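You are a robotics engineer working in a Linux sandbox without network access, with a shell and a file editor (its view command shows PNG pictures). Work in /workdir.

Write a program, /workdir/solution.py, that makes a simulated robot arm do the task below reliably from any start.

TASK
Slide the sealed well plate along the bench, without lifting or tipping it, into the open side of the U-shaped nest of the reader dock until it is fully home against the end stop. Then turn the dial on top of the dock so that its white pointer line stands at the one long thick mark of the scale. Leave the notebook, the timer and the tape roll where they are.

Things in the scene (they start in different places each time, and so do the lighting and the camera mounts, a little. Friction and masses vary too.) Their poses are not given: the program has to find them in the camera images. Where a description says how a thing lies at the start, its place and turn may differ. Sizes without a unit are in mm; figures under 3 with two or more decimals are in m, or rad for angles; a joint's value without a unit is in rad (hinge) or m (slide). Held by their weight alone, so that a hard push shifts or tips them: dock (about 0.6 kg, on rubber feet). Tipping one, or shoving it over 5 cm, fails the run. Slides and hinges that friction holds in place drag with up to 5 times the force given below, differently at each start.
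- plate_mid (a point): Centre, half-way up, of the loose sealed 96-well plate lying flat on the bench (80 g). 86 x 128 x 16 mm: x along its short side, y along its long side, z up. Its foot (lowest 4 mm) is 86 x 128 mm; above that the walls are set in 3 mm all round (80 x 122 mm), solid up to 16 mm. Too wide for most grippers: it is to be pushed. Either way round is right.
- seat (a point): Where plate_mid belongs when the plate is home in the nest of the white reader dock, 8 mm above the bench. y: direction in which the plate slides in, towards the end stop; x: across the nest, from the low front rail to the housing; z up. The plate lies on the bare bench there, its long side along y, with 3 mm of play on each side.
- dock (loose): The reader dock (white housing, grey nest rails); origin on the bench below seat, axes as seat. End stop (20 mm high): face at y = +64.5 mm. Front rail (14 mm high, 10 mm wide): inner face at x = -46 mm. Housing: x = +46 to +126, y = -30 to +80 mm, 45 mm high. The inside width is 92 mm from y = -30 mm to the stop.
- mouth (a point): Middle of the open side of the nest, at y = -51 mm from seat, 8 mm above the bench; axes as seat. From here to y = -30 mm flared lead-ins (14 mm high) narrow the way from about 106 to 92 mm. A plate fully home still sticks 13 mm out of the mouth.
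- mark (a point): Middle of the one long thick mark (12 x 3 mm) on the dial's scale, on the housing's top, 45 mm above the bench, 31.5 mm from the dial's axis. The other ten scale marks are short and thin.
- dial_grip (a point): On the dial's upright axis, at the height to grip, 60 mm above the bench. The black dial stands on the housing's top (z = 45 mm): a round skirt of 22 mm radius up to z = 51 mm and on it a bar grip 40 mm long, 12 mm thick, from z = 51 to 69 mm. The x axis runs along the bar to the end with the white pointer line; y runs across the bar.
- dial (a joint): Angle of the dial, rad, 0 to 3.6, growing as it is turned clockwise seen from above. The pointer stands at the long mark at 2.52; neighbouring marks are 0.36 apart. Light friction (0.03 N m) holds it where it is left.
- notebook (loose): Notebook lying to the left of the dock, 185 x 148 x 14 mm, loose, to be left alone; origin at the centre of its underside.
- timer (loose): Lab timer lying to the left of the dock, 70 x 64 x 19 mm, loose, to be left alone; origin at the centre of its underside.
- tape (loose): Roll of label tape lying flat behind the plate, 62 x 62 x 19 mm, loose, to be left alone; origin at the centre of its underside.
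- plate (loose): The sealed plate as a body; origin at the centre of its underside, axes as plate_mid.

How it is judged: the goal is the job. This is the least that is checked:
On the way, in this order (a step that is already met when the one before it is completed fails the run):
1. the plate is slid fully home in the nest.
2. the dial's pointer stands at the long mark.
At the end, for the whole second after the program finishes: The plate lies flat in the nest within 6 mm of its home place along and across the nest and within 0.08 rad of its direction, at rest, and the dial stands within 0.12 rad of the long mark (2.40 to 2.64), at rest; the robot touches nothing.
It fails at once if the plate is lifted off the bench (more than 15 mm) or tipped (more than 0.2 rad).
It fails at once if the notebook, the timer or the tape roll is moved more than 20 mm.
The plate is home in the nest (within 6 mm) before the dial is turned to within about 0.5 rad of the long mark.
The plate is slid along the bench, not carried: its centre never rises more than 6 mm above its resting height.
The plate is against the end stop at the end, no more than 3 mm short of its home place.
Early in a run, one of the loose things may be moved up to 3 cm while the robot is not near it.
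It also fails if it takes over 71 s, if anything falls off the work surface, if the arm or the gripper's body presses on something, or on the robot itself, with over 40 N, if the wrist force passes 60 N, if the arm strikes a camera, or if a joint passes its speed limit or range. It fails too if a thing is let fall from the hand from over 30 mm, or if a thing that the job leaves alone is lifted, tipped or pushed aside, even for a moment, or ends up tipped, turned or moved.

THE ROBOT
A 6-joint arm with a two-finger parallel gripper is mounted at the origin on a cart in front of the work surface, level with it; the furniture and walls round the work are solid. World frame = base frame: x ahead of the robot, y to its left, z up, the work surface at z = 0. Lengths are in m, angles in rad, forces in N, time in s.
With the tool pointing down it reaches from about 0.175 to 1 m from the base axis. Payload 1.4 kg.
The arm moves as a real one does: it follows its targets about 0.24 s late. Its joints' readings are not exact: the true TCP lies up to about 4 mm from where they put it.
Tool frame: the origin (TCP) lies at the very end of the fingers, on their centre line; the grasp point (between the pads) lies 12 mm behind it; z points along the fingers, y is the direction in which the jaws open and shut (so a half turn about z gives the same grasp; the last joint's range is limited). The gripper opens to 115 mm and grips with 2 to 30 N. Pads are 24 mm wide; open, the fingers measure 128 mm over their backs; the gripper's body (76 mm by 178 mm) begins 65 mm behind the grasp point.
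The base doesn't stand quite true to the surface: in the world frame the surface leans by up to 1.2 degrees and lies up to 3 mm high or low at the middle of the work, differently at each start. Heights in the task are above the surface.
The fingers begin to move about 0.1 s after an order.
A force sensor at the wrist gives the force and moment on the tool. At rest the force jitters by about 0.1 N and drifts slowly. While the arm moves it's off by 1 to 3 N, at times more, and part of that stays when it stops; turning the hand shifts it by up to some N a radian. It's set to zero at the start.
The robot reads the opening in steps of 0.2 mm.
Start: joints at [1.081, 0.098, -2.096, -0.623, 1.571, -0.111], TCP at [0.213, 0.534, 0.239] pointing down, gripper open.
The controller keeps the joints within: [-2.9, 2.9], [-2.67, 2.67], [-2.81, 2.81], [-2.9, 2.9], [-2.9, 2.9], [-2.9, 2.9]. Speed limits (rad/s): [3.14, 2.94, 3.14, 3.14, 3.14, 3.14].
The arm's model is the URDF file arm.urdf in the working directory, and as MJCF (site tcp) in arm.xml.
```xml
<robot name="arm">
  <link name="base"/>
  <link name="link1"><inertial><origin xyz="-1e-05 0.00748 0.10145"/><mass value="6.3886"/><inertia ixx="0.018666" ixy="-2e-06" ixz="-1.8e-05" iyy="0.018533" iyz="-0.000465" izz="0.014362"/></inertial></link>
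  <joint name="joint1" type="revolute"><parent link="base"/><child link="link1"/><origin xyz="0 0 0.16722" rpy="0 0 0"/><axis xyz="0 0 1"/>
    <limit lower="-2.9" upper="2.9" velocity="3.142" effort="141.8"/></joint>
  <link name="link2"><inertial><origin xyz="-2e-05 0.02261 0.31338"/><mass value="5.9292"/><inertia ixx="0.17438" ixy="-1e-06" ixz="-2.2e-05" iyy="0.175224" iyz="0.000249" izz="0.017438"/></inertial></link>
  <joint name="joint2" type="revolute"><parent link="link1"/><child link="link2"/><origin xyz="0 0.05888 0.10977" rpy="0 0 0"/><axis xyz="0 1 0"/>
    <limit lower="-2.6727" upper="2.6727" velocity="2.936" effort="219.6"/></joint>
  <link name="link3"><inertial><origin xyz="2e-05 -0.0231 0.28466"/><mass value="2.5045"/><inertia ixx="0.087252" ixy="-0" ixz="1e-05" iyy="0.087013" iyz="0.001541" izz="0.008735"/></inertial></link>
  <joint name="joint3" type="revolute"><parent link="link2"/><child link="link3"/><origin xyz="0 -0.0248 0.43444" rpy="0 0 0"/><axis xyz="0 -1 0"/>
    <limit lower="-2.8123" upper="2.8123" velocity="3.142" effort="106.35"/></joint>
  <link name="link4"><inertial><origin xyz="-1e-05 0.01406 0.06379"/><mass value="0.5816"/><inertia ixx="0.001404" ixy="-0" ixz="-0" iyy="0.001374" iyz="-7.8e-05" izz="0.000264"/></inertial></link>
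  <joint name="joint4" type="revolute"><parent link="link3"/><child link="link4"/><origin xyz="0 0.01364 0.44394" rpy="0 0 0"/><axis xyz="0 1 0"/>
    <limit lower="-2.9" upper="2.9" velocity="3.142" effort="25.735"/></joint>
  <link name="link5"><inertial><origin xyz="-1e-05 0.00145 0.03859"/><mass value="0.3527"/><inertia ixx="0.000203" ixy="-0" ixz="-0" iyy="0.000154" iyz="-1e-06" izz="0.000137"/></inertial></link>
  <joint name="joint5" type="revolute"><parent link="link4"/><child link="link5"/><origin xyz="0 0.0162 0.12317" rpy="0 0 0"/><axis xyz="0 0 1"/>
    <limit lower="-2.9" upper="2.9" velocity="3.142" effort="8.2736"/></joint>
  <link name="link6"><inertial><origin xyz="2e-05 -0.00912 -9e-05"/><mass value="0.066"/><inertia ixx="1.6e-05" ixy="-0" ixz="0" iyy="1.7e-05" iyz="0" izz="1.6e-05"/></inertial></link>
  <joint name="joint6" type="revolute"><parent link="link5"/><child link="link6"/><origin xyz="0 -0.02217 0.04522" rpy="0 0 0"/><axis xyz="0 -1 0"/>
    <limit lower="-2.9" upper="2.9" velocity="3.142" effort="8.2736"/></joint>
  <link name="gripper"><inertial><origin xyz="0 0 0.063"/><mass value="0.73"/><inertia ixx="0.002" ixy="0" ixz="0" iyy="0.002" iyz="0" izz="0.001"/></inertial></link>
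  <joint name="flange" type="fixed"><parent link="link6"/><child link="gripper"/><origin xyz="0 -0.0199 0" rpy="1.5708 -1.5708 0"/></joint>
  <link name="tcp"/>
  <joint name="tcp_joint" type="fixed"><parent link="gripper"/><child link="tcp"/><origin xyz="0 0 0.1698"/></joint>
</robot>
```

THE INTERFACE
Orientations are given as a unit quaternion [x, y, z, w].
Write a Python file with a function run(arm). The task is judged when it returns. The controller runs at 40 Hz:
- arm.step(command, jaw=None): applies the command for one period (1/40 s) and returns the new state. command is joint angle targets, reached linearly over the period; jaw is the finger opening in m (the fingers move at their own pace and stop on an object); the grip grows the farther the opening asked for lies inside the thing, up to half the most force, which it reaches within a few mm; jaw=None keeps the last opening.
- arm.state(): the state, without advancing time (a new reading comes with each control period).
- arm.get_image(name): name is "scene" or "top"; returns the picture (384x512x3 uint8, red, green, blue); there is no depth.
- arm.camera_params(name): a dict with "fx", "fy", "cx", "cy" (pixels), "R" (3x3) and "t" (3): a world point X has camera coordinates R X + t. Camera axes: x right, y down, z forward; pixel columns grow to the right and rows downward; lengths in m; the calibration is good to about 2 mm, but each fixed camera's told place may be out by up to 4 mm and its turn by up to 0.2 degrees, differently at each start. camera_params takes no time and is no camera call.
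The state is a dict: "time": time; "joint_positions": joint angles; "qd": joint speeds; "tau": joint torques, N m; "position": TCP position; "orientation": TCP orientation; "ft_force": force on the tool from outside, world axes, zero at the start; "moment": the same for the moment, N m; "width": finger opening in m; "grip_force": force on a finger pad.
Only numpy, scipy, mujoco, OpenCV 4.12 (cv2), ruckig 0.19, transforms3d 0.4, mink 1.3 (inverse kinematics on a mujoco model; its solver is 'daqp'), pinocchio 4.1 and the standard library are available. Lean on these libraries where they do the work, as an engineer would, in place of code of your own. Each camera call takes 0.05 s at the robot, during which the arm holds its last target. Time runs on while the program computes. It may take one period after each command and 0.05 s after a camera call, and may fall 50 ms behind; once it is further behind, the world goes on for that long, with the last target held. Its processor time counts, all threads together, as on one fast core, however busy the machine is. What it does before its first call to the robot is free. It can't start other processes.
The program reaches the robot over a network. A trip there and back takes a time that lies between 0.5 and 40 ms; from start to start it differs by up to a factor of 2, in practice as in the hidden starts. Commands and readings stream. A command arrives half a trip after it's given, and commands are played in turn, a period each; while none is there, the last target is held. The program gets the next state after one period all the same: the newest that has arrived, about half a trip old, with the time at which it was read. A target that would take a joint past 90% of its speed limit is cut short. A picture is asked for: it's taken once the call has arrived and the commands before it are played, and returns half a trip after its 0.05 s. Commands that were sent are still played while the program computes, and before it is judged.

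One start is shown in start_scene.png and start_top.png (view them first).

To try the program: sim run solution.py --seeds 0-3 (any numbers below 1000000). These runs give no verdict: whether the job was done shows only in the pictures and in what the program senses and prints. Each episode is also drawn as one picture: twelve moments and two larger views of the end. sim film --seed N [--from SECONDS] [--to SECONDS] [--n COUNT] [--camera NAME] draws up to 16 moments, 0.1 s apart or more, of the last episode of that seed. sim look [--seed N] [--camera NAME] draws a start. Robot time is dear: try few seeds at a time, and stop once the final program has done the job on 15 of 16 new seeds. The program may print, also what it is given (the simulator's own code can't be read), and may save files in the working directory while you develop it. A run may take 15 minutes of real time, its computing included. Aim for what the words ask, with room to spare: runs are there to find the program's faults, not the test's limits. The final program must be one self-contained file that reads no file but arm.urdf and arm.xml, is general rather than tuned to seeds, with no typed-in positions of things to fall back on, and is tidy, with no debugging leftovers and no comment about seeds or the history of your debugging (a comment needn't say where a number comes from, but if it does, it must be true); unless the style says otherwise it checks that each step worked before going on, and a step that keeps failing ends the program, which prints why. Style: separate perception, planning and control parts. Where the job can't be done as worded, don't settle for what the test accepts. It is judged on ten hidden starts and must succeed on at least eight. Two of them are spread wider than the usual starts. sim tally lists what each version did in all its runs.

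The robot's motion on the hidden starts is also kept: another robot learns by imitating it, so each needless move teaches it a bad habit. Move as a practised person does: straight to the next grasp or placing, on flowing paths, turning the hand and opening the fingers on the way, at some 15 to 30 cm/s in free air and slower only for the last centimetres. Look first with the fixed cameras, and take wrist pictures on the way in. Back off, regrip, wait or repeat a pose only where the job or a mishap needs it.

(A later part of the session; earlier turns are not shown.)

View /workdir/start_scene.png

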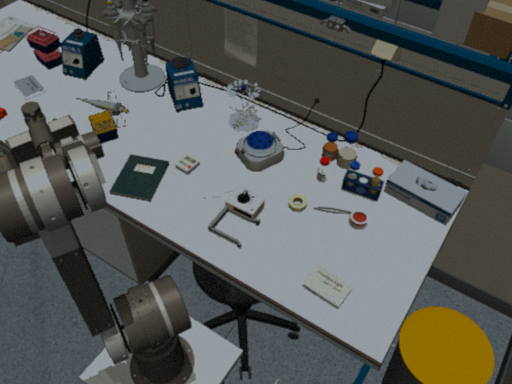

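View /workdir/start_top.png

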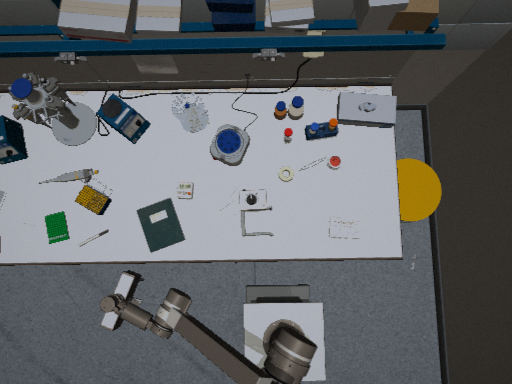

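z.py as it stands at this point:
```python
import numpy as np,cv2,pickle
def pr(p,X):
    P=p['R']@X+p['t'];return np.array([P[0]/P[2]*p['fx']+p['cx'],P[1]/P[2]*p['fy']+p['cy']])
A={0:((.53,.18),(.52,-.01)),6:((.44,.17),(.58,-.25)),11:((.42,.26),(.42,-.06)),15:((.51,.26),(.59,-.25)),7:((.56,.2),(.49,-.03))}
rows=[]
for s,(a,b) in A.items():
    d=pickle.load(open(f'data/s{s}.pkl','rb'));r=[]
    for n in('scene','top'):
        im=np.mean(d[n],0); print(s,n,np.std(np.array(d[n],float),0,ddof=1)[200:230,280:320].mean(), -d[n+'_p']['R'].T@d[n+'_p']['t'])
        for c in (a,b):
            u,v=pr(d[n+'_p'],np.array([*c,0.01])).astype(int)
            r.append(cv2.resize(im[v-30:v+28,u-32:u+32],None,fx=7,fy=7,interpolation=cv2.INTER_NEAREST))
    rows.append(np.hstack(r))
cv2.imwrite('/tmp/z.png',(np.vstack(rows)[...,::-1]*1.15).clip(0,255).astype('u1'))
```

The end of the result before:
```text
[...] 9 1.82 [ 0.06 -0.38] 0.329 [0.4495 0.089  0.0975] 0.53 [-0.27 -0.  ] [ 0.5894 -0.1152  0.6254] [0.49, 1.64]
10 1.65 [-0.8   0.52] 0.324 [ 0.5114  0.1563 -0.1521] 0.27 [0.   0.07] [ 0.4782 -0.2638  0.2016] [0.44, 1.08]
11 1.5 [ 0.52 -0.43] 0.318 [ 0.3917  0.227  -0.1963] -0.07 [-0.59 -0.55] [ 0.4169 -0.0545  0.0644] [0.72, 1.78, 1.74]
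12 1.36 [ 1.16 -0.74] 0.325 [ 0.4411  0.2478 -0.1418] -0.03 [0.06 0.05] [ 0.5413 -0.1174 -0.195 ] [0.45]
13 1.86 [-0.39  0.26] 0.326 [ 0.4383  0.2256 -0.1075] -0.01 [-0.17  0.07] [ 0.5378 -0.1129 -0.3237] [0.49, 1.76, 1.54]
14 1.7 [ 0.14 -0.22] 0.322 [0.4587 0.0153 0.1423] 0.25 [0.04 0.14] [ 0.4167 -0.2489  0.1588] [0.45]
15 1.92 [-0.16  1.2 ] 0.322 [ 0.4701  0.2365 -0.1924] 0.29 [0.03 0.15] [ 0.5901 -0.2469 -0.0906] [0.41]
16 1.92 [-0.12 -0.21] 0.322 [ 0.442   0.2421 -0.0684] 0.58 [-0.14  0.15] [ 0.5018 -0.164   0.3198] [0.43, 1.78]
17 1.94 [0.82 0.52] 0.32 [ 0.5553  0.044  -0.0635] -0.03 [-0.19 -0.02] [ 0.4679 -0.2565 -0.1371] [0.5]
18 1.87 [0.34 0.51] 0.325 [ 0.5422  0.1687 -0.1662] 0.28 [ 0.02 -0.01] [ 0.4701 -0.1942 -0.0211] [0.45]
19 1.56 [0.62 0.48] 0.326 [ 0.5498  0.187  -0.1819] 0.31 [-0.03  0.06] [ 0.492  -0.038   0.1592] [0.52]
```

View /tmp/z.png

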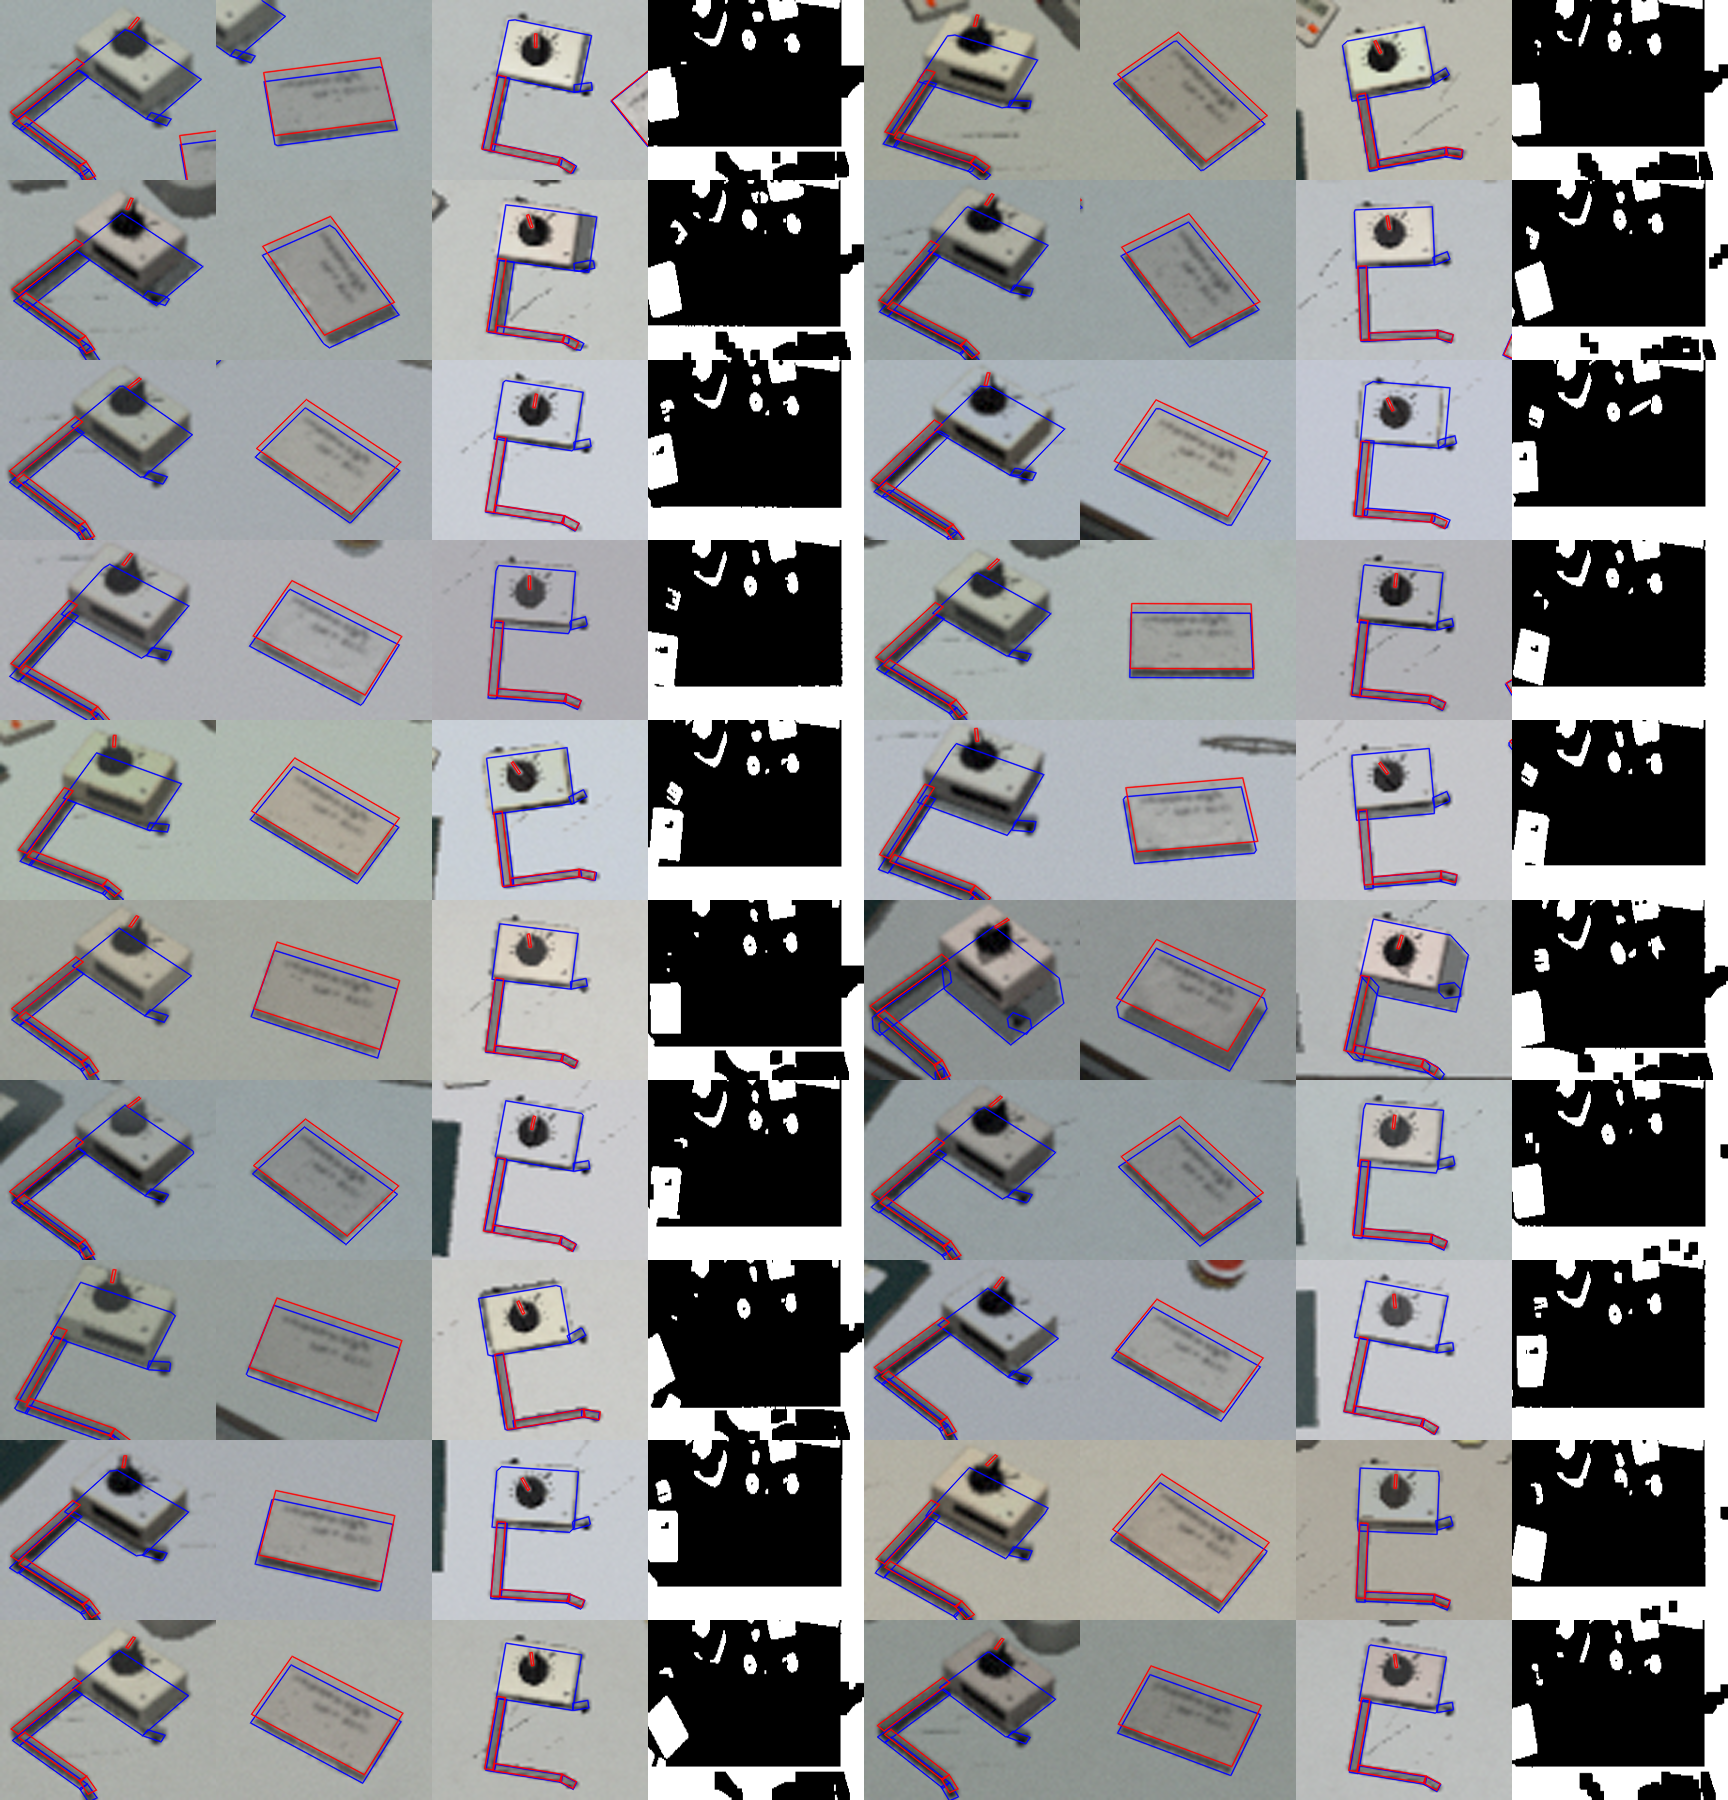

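```bash
cd /workdir; cat > src/d_ctl.py <<'E'

# ------------------------------------------------------------------ control

def rounded(waypoints, radius):
    """A dense path through hand poses, each corner cut by a parabola."""
    waypoints = np.asarray(waypoints, float)
    u = np.linspace(0, 1, 16)[:, None]
    path = [waypoints[:1]]
    for before, corner, after in zip(waypoints, waypoints[1:], waypoints[2:]):
        a, b = (corner + (end - corner) * min(radius / (np.linalg.norm((end - corner)[:3]) + 1e-9), most)
                for end, most in ((before, 0.5 if len(path) > 1 else 0.9), (after, 0.5)))
        path.append((1 - u) ** 2 * a + 2 * u * (1 - u) * corner + u ** 2 * b)
    return np.vstack(path + [waypoints[-1:]])


def timed(path, speed, start_speed=0.0, end_speed=0.0, acceleration=0.6):
    """One hand pose per control period along a path; speed is a number or a function of the poses."""
    length = np.r_[0, np.cumsum(np.linalg.norm(np.diff(path, axis=0) * [1, 1, 1, 0.14], axis=1) + 1e-9)]

    def at(distance):
        return np.stack([np.interp(distance, length, column) for column in path.T], 1)

    s = np.linspace(0, length[-1], max(int(length[-1] / 0.001), 8))
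    limit = np.square(speed(at(s)) if callable(speed) else np.full(len(s), speed))
    limit[0], limit[-1] = min(limit[0], start_speed ** 2), min(limit[-1], end_speed ** 2)
    gain = 2 * acceleration * s
    v = np.sqrt(np.maximum(np.minimum(np.minimum.accumulate(limit - gain) + gain,
                                      np.minimum.accumulate((limit + gain)[::-1])[::-1] - gain), 0))
    clock = np.r_[0, np.cumsum(2 * np.diff(s) / (v[1:] + v[:-1]))]
    ticks = np.linspace(0, clock[-1], max(int(round(clock[-1] / DT)), 1) + 1)[1:]
    return at(np.interp(ticks, clock, s))


class Hand:
    """Drives the gripper, pointing down, by hand poses in the bench's frame."""

    def __init__(self):
        self.model = mujoco.MjModel.from_xml_path("arm.xml")
        self.data = mujoco.MjData(self.model)
        self.tcp = self.data.site("tcp")

    def attach(self, arm, bench):
        self.arm, self.bench = arm, bench
        self.state = arm.state()
        self.joints = np.array(self.state["joint_positions"])
        self.floor = 0.0
        self.target = self.pose
        self.jaw = None

    def forward(self, joints):
        self.data.qpos[:] = joints
        mujoco.mj_kinematics(self.model, self.data)

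    @property
    def pose(self):
        position = self.bench.R.T @ (self.state["position"] - self.bench.t) - [0, 0, self.floor]
        jaw_axis = self.bench.R.T @ Rotation.from_quat(self.state["orientation"]).as_matrix()[:, 1]
        return np.r_[position, np.arctan2(jaw_axis[1], jaw_axis[0])]

    @property
    def force(self):
        return self.bench.R.T @ self.state["ft_force"]

    def solve(self, pose):
        c, s = np.cos(pose[3]), np.sin(pose[3])
        position = self.bench.R @ (pose[:3] + [0, 0, self.floor]) + self.bench.t
        axes = self.bench.R @ np.array([[-s, c, 0], [c, s, 0], [0, 0, -1]])
        joints, jacobian = self.joints.copy(), np.zeros((6, 6))
        for _ in range(3):
            self.forward(joints)
            mujoco.mj_comPos(self.model, self.data)
            mujoco.mj_jacSite(self.model, self.data, jacobian[:3], jacobian[3:], self.tcp.id)
            turn = Rotation.from_matrix(axes @ self.tcp.xmat.reshape(3, 3).T).as_rotvec()
            joints += np.linalg.solve(jacobian, np.r_[position - self.tcp.xpos, turn])
        return joints

    def step(self, pose):
        self.target = np.array(pose)
        self.joints = self.solve(self.target)
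        self.state = self.arm.step(self.joints, self.jaw)

    def follow(self, poses):
        for pose in poses:
            self.step(pose)

    def hold(self, seconds):
        self.follow([self.target] * round(seconds / DT))

    def half_turns(self, poses):
        poses=np.atleast_2d(poses)
        options = []
        for turn in np.arange(-3, 4) * np.pi:
            wrist = np.arctan2(poses[:, 1], poses[:, 0]) - poses[:, 3] - turn - np.pi / 2
            options.append((max(np.abs(wrist).max(), 2.65), abs(poses[0, 3] + turn - self.target[3]), turn))
        return np.array([0, 0, 0, min(options)[2]])
E
cat > src/log.py <<'E'

class Logged:
    def __init__(s,arm): s.a=arm; s.S=[]; s.I=[]; s.tag=''
    def step(s,q,jaw=None):
        st=s.a.step(q,jaw); s.S.append((np.array(q),jaw,st)); return st
    def state(s): return s.a.state()
    def camera_params(s,n): return s.a.camera_params(n)
    def get_image(s,n):
        im=s.a.get_image(n); s.I.append((n,im,s.a.state())); return im
    def save(s,extra=None):
        import pickle
        P={n:s.a.camera_params(n) for n in('top','scene')}; k=int(abs(P['top']['t'][0])*1e8)
        pickle.dump(dict(S=s.S,I=s.I,P=P,extra=extra),open('data/log_%d.pkl'%k,'wb')); print('file',k)
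E
cat > src/x.py <<'E'
def run(arm):
    H=Hand(); arm=Logged(arm); P=Perception(arm); P.survey(); print(arm.state()['time'],P.dock,P.plate,P.bearing)
    cl=P.clutter&(P.map.grid.xy[...,0]>.36)
    pushes=PushPlanner(P.dock,P.map.grid,cl).plan(P.plate); H.attach(arm,P.bench); print(arm.state()['time'],[p.face for p in pushes])
    def snap(): H.hold(.5); arm.get_image('scene'); arm.get_image('top')
    up=lambda p,h:np.r_[p[:2],h,p[3]]
    for i,p in enumerate(pushes):
        path=p.path
        if i==len(pushes)-1: path=np.vstack([path,path[-1]])
        hp=p.hand(path,.006); T=H.half_turns(hp); hp+=T; land=p.hand(path[:1],.012,SET_DOWN_GAP)[0]+T; H.jaw=p.jaw
        W=[H.target]+([up(H.target,.05)] if i else [])+[up(land,.05 if i else .085),land]
        H.follow(timed(rounded(W,.06),.28,0,.02 if i==0 else 0))
        if i==0:
            F=[]
            for k in range(60):
                H.step(H.target-[0,0,.015*DT,0]); F.append(H.force[2])
                if k>12 and F[-1]-np.median(F[-12:-4])>2.5: break
            print('touch',H.pose,H.target,np.round(F,1)); H.floor=H.pose[2]; H.target[2]-=H.floor
        H.follow(timed(np.array([H.target,up(land,.006)]),.1)); snap()
        H.follow(timed(np.vstack([H.target,hp]),.09,acceleration=.25)); snap()
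        if i<len(pushes)-1: H.follow(timed(np.array([H.target,p.hand(path[-1:],.008,.008)[0]+T]),.1))
    home=p.hand(np.array([P.dock]),.006)[0]; home[3]=H.target[3]; fw=np.r_[rot(P.dock[2])[:,1],0,0]
    H.follow(timed(np.array([H.target,home-.012*fw]),.06,0,.012,.25)); F=[]
    for k in range(90):
        H.step(H.target+fw*.012*DT); F.append(H.force@fw[:3])
        if k>14 and F[-1]-np.median(F[-14:-5])<-2: break
    print('stop',local(P.dock,H.pose[:2]),np.round(F,1)); H.target=np.r_[H.pose[:2],H.target[2:]]
    snap()
    c=place(P.dock,DIAL_AXIS); g=np.r_[c,.055,P.dock[2]+P.bearing+np.pi/2]; e=np.r_[c,.055,P.dock[2]+MARK_BEARING+np.pi/2]
    T=H.half_turns([g,e]); g+=T; e+=T
    H.follow(timed(rounded([H.target,H.target-.012*fw+[0,0,.005,0],up(H.target,.1),up(g,.1),up(g,.09)],.04),.25)); H.jaw=.04; snap()
    H.follow(timed(np.array([H.target,g]),.08)); snap()
    H.jaw=.006; H.hold(1.2); H.follow(timed(np.array([g,e]),.1)); snap(); H.jaw=.04; H.hold(.5)
    H.follow(timed(rounded([e,up(e,.12),e+[-.05,.2,.15,0]],.04),.25)); snap()
    arm.save((P.dock,P.plate,[(p.face,p.path) for p in pushes]))
E
cat > go.sh <<'E'
#!/bin/bash
sim run $1 --seeds $2 > log.txt; python - <<'F'
import re,os
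t=open('log.txt').read()
for b in re.split(r'(?m)^(?=seed \d)',t):
    m=re.search(r'seed (\d+):.*?file (\d+)',b,re.S)
    if m: os.rename(f'data/log_{m[2]}.pkl',f'data/L{m[1]}.pkl')
print(t)
F
E
chmod +x go.sh; cat src/{a_head,b_per,c_plan,d_ctl,log,x}.py > exp.py; ./go.sh exp.py 9-10
```

```text
seed 9: ran (31.05 s, 0.93 s of it while the program computed)
  peaks (forces smoothed over 0.04 s; joint_speed as a share of its limit): {'wrist_N': 40.44, 'joint_speed': 0.49}
  printed:
    1.0167 [0.4494469  0.08897872 0.09741083] [ 0.58945101 -0.11518053  0.62465792] 0.5286644893859215
    1.1 [1, 0]
    touch [ 0.64304853 -0.07660389  0.0011652  -0.94609893] [ 0.64298778 -0.07658243 -0.003      -0.94613841] [-0.4 -0.3  0.  -0.3 -0.5 -0.6 -0.6 -0.5 -0.4 -0.3 -0.3 -0.1 -0.2 -0.1
     -0.3  0.2  0.2  0.2  0.2 -0.1 -0.1 -0.  -0.4  0.   0.1 -0.1 -0.  -0.1
      0.1 -0.2 -0.  -0.1 -0.3 -0.2 -0.2 -0.2 -0.2 -0.2 -0.1  4.5]
    stop [ 1.89217473e-06 -6.12087167e-02] [-4.  -3.4 -3.2 -3.4 -3.2 -3.6 -3.9 -4.  -4.3 -3.9 -4.  -4.  -4.1 -3.9
     -4.1 -4.1 -4.2 -4.3 -4.2 -4.2 -4.2 -4.3 -4.3 -4.4 -4.3 -4.4 -4.4 -4.2
     -4.2 -4.3 -4.3 -4.3 -4.3 -4.2 -4.1 -4.1 -4.2 -4.3 -4.5 -4.3 -4.5 -4.3
     -4.4 -4.4 -4.1 -4.  -4.2 -4.4 -4.4 -4.3 -4.3 -4.3 -4.2 -4.3 -4.3 -4.1
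     -4.3 -4.3 -4.1 -4.1 -4.2 -4.1 -4.1 -4.1 -4.1 -3.9 -4.3 -4.2 -4.2 -4.4
     -4.3 -4.3 -4.1 -4.  -4.2 -4.1 -4.3 -4.  -3.9 -4.2 -4.1 -4.1 -4.3 -4.5
     -4.4 -4.1 -4.  -4.2 -4.1 -4. ]
    file 10043174
seed 10: ran (27.82 s, 1.17 s of it while the program computed)
  peaks (forces smoothed over 0.04 s; joint_speed as a share of its limit): {'wrist_N': 45.98, 'joint_speed': 0.5}
  printed:
    1.3333 [ 0.51137515  0.15615365 -0.15215472] [ 0.47842025 -0.26529233  0.20761401] 0.27740355853729476
    1.3333 [0]
    touch [ 0.49650224 -0.35049886  0.00455466  0.20805841] [ 4.96353190e-01 -3.50424048e-01 -5.96311195e-18  2.07614012e-01] [-0.9 -1.2 -1.3 -0.9 -0.5 -0.5 -0.6 -0.5 -0.2  0.2 -0.   0.1  0.   0.1
      0.  -0.3 -0.1 -0.2 -0.1 -0.2 -0.2 -0.2  0.1 -0.1  0.1  0.   0.1  0.2
     -0.  -0.2 -0.3 13.5]
    stop [-1.14225655e-05 -6.12201903e-02] [-2.8 -2.2 -2.  -2.2 -2.1 -2.3 -2.1 -2.4 -2.3 -2.8 -2.4 -2.5 -2.5 -2.7
     -2.5 -2.6 -2.5 -2.1 -2.1 -2.1 -2.2 -2.4 -2.4 -2.5 -2.7 -2.6 -2.7 -2.7
     -2.7 -2.6 -2.6 -2.3 -2.3 -2.3 -2.3 -2.4 -2.3 -2.2 -2.3 -2.2 -2.3 -2.5
     -2.4 -2.4 -2.3 -2.4 -2.5 -2.4 -2.3 -2.6 -2.4 -2.6 -2.6 -2.6 -2.3 -2.4
     -2.3 -2.4 -2.5 -3.2 -3.4 -3.4 -3.4 -3.3 -3.4 -3.4 -3.2 -3.4 -3.4 -3.6
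     -3.6 -3.6 -3.3 -3.6 -3.6 -3.5 -3.7 -3.5 -3.5 -3.4 -3.5 -3.6 -3.7 -3.7
     -3.5 -3.7 -3.7 -3.6 -3.5 -3.6]
    file 8789214
seed 9 drawn, picture: /workdir/pics/film_22_9.png
seed 10 drawn, picture: /workdir/pics/film_22_10.png
2 run
```

View /workdir/pics/film_22_9.png

```bash
cd /workdir; cat > v.py <<'E'
import pickle,sys,numpy as np,cv2
def plot(series,t,W=1800,H=200):
    out=[]
    for name,Y in series:
        Y=np.array(Y).reshape(len(t),-1);im=np.full((H,W,3),255,'u1');lo,hi=Y.min(),Y.max()
        if name.startswith('F'): lo,hi=max(lo,-12),min(hi,12)
        X=((t-t[0])/(t[-1]-t[0])*(W-1))
        for k in range(int(t[0])+1,int(t[-1])+1): x=int((k-t[0])/(t[-1]-t[0])*W);cv2.line(im,(x,0),(x,H),(225,)*3);cv2.putText(im,str(k),(x,H-3),0,.35,(0,0,0))
        y=int((hi-0)/(hi-lo+1e-9)*(H-10)+5);cv2.line(im,(0,y),(W,y),(180,)*3)
        for j in range(Y.shape[1]): cv2.polylines(im,[np.c_[X,(hi-Y[:,j])/(hi-lo+1e-9)*(H-10)+5].astype('i')],0,[(0,0,255),(0,160,0),(255,0,0)][j%3])
        cv2.putText(im,f'{name} {lo:.3f}..{hi:.3f}',(5,14),0,.5,(0,0,0));out.append(im)
    return np.vstack(out)
def traces(s):
    d=pickle.load(open(f'data/L{s}.pkl','rb'));S=[x[2] for x in d['S']];t=np.array([x['time'] for x in S]);g=lambda k:np.array([x[k] for x in S])
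    p=g('position')
    return plot([('F',g('ft_force')),('M',np.clip(g('moment'),-1,1)),('z',np.minimum(p[:,2],.12)),('speed',np.linalg.norm(np.gradient(p,axis=0),axis=1)*40),('w',np.c_[g('width')*300,g('grip_force')])],t,H=170)
if __name__=='__main__':
    cv2.imwrite('/tmp/p.png',np.vstack([traces(s) for s in sys.argv[1:]]))
E
python v.py 9 10; python - <<'E'
import pickle,numpy as np,cv2
R=[]
for s in(9,):
  d=pickle.load(open(f'/workdir/data/L{s}.pkl','rb'))
  for n,(u,v) in(('scene',(170,125)),('top',(170,150))):
    R+=[cv2.resize(im[v:v+160,u:u+160],None,fx=3,fy=3,interpolation=cv2.INTER_CUBIC) for k,im,_ in d['I'][2:18] if k==n]
cv2.imwrite('/tmp/z.png',np.vstack([np.hstack(R[i:i+4]) for i in range(0,16,4)])[...,::-1])
E
```

View /tmp/z.png

View /tmp/p.png

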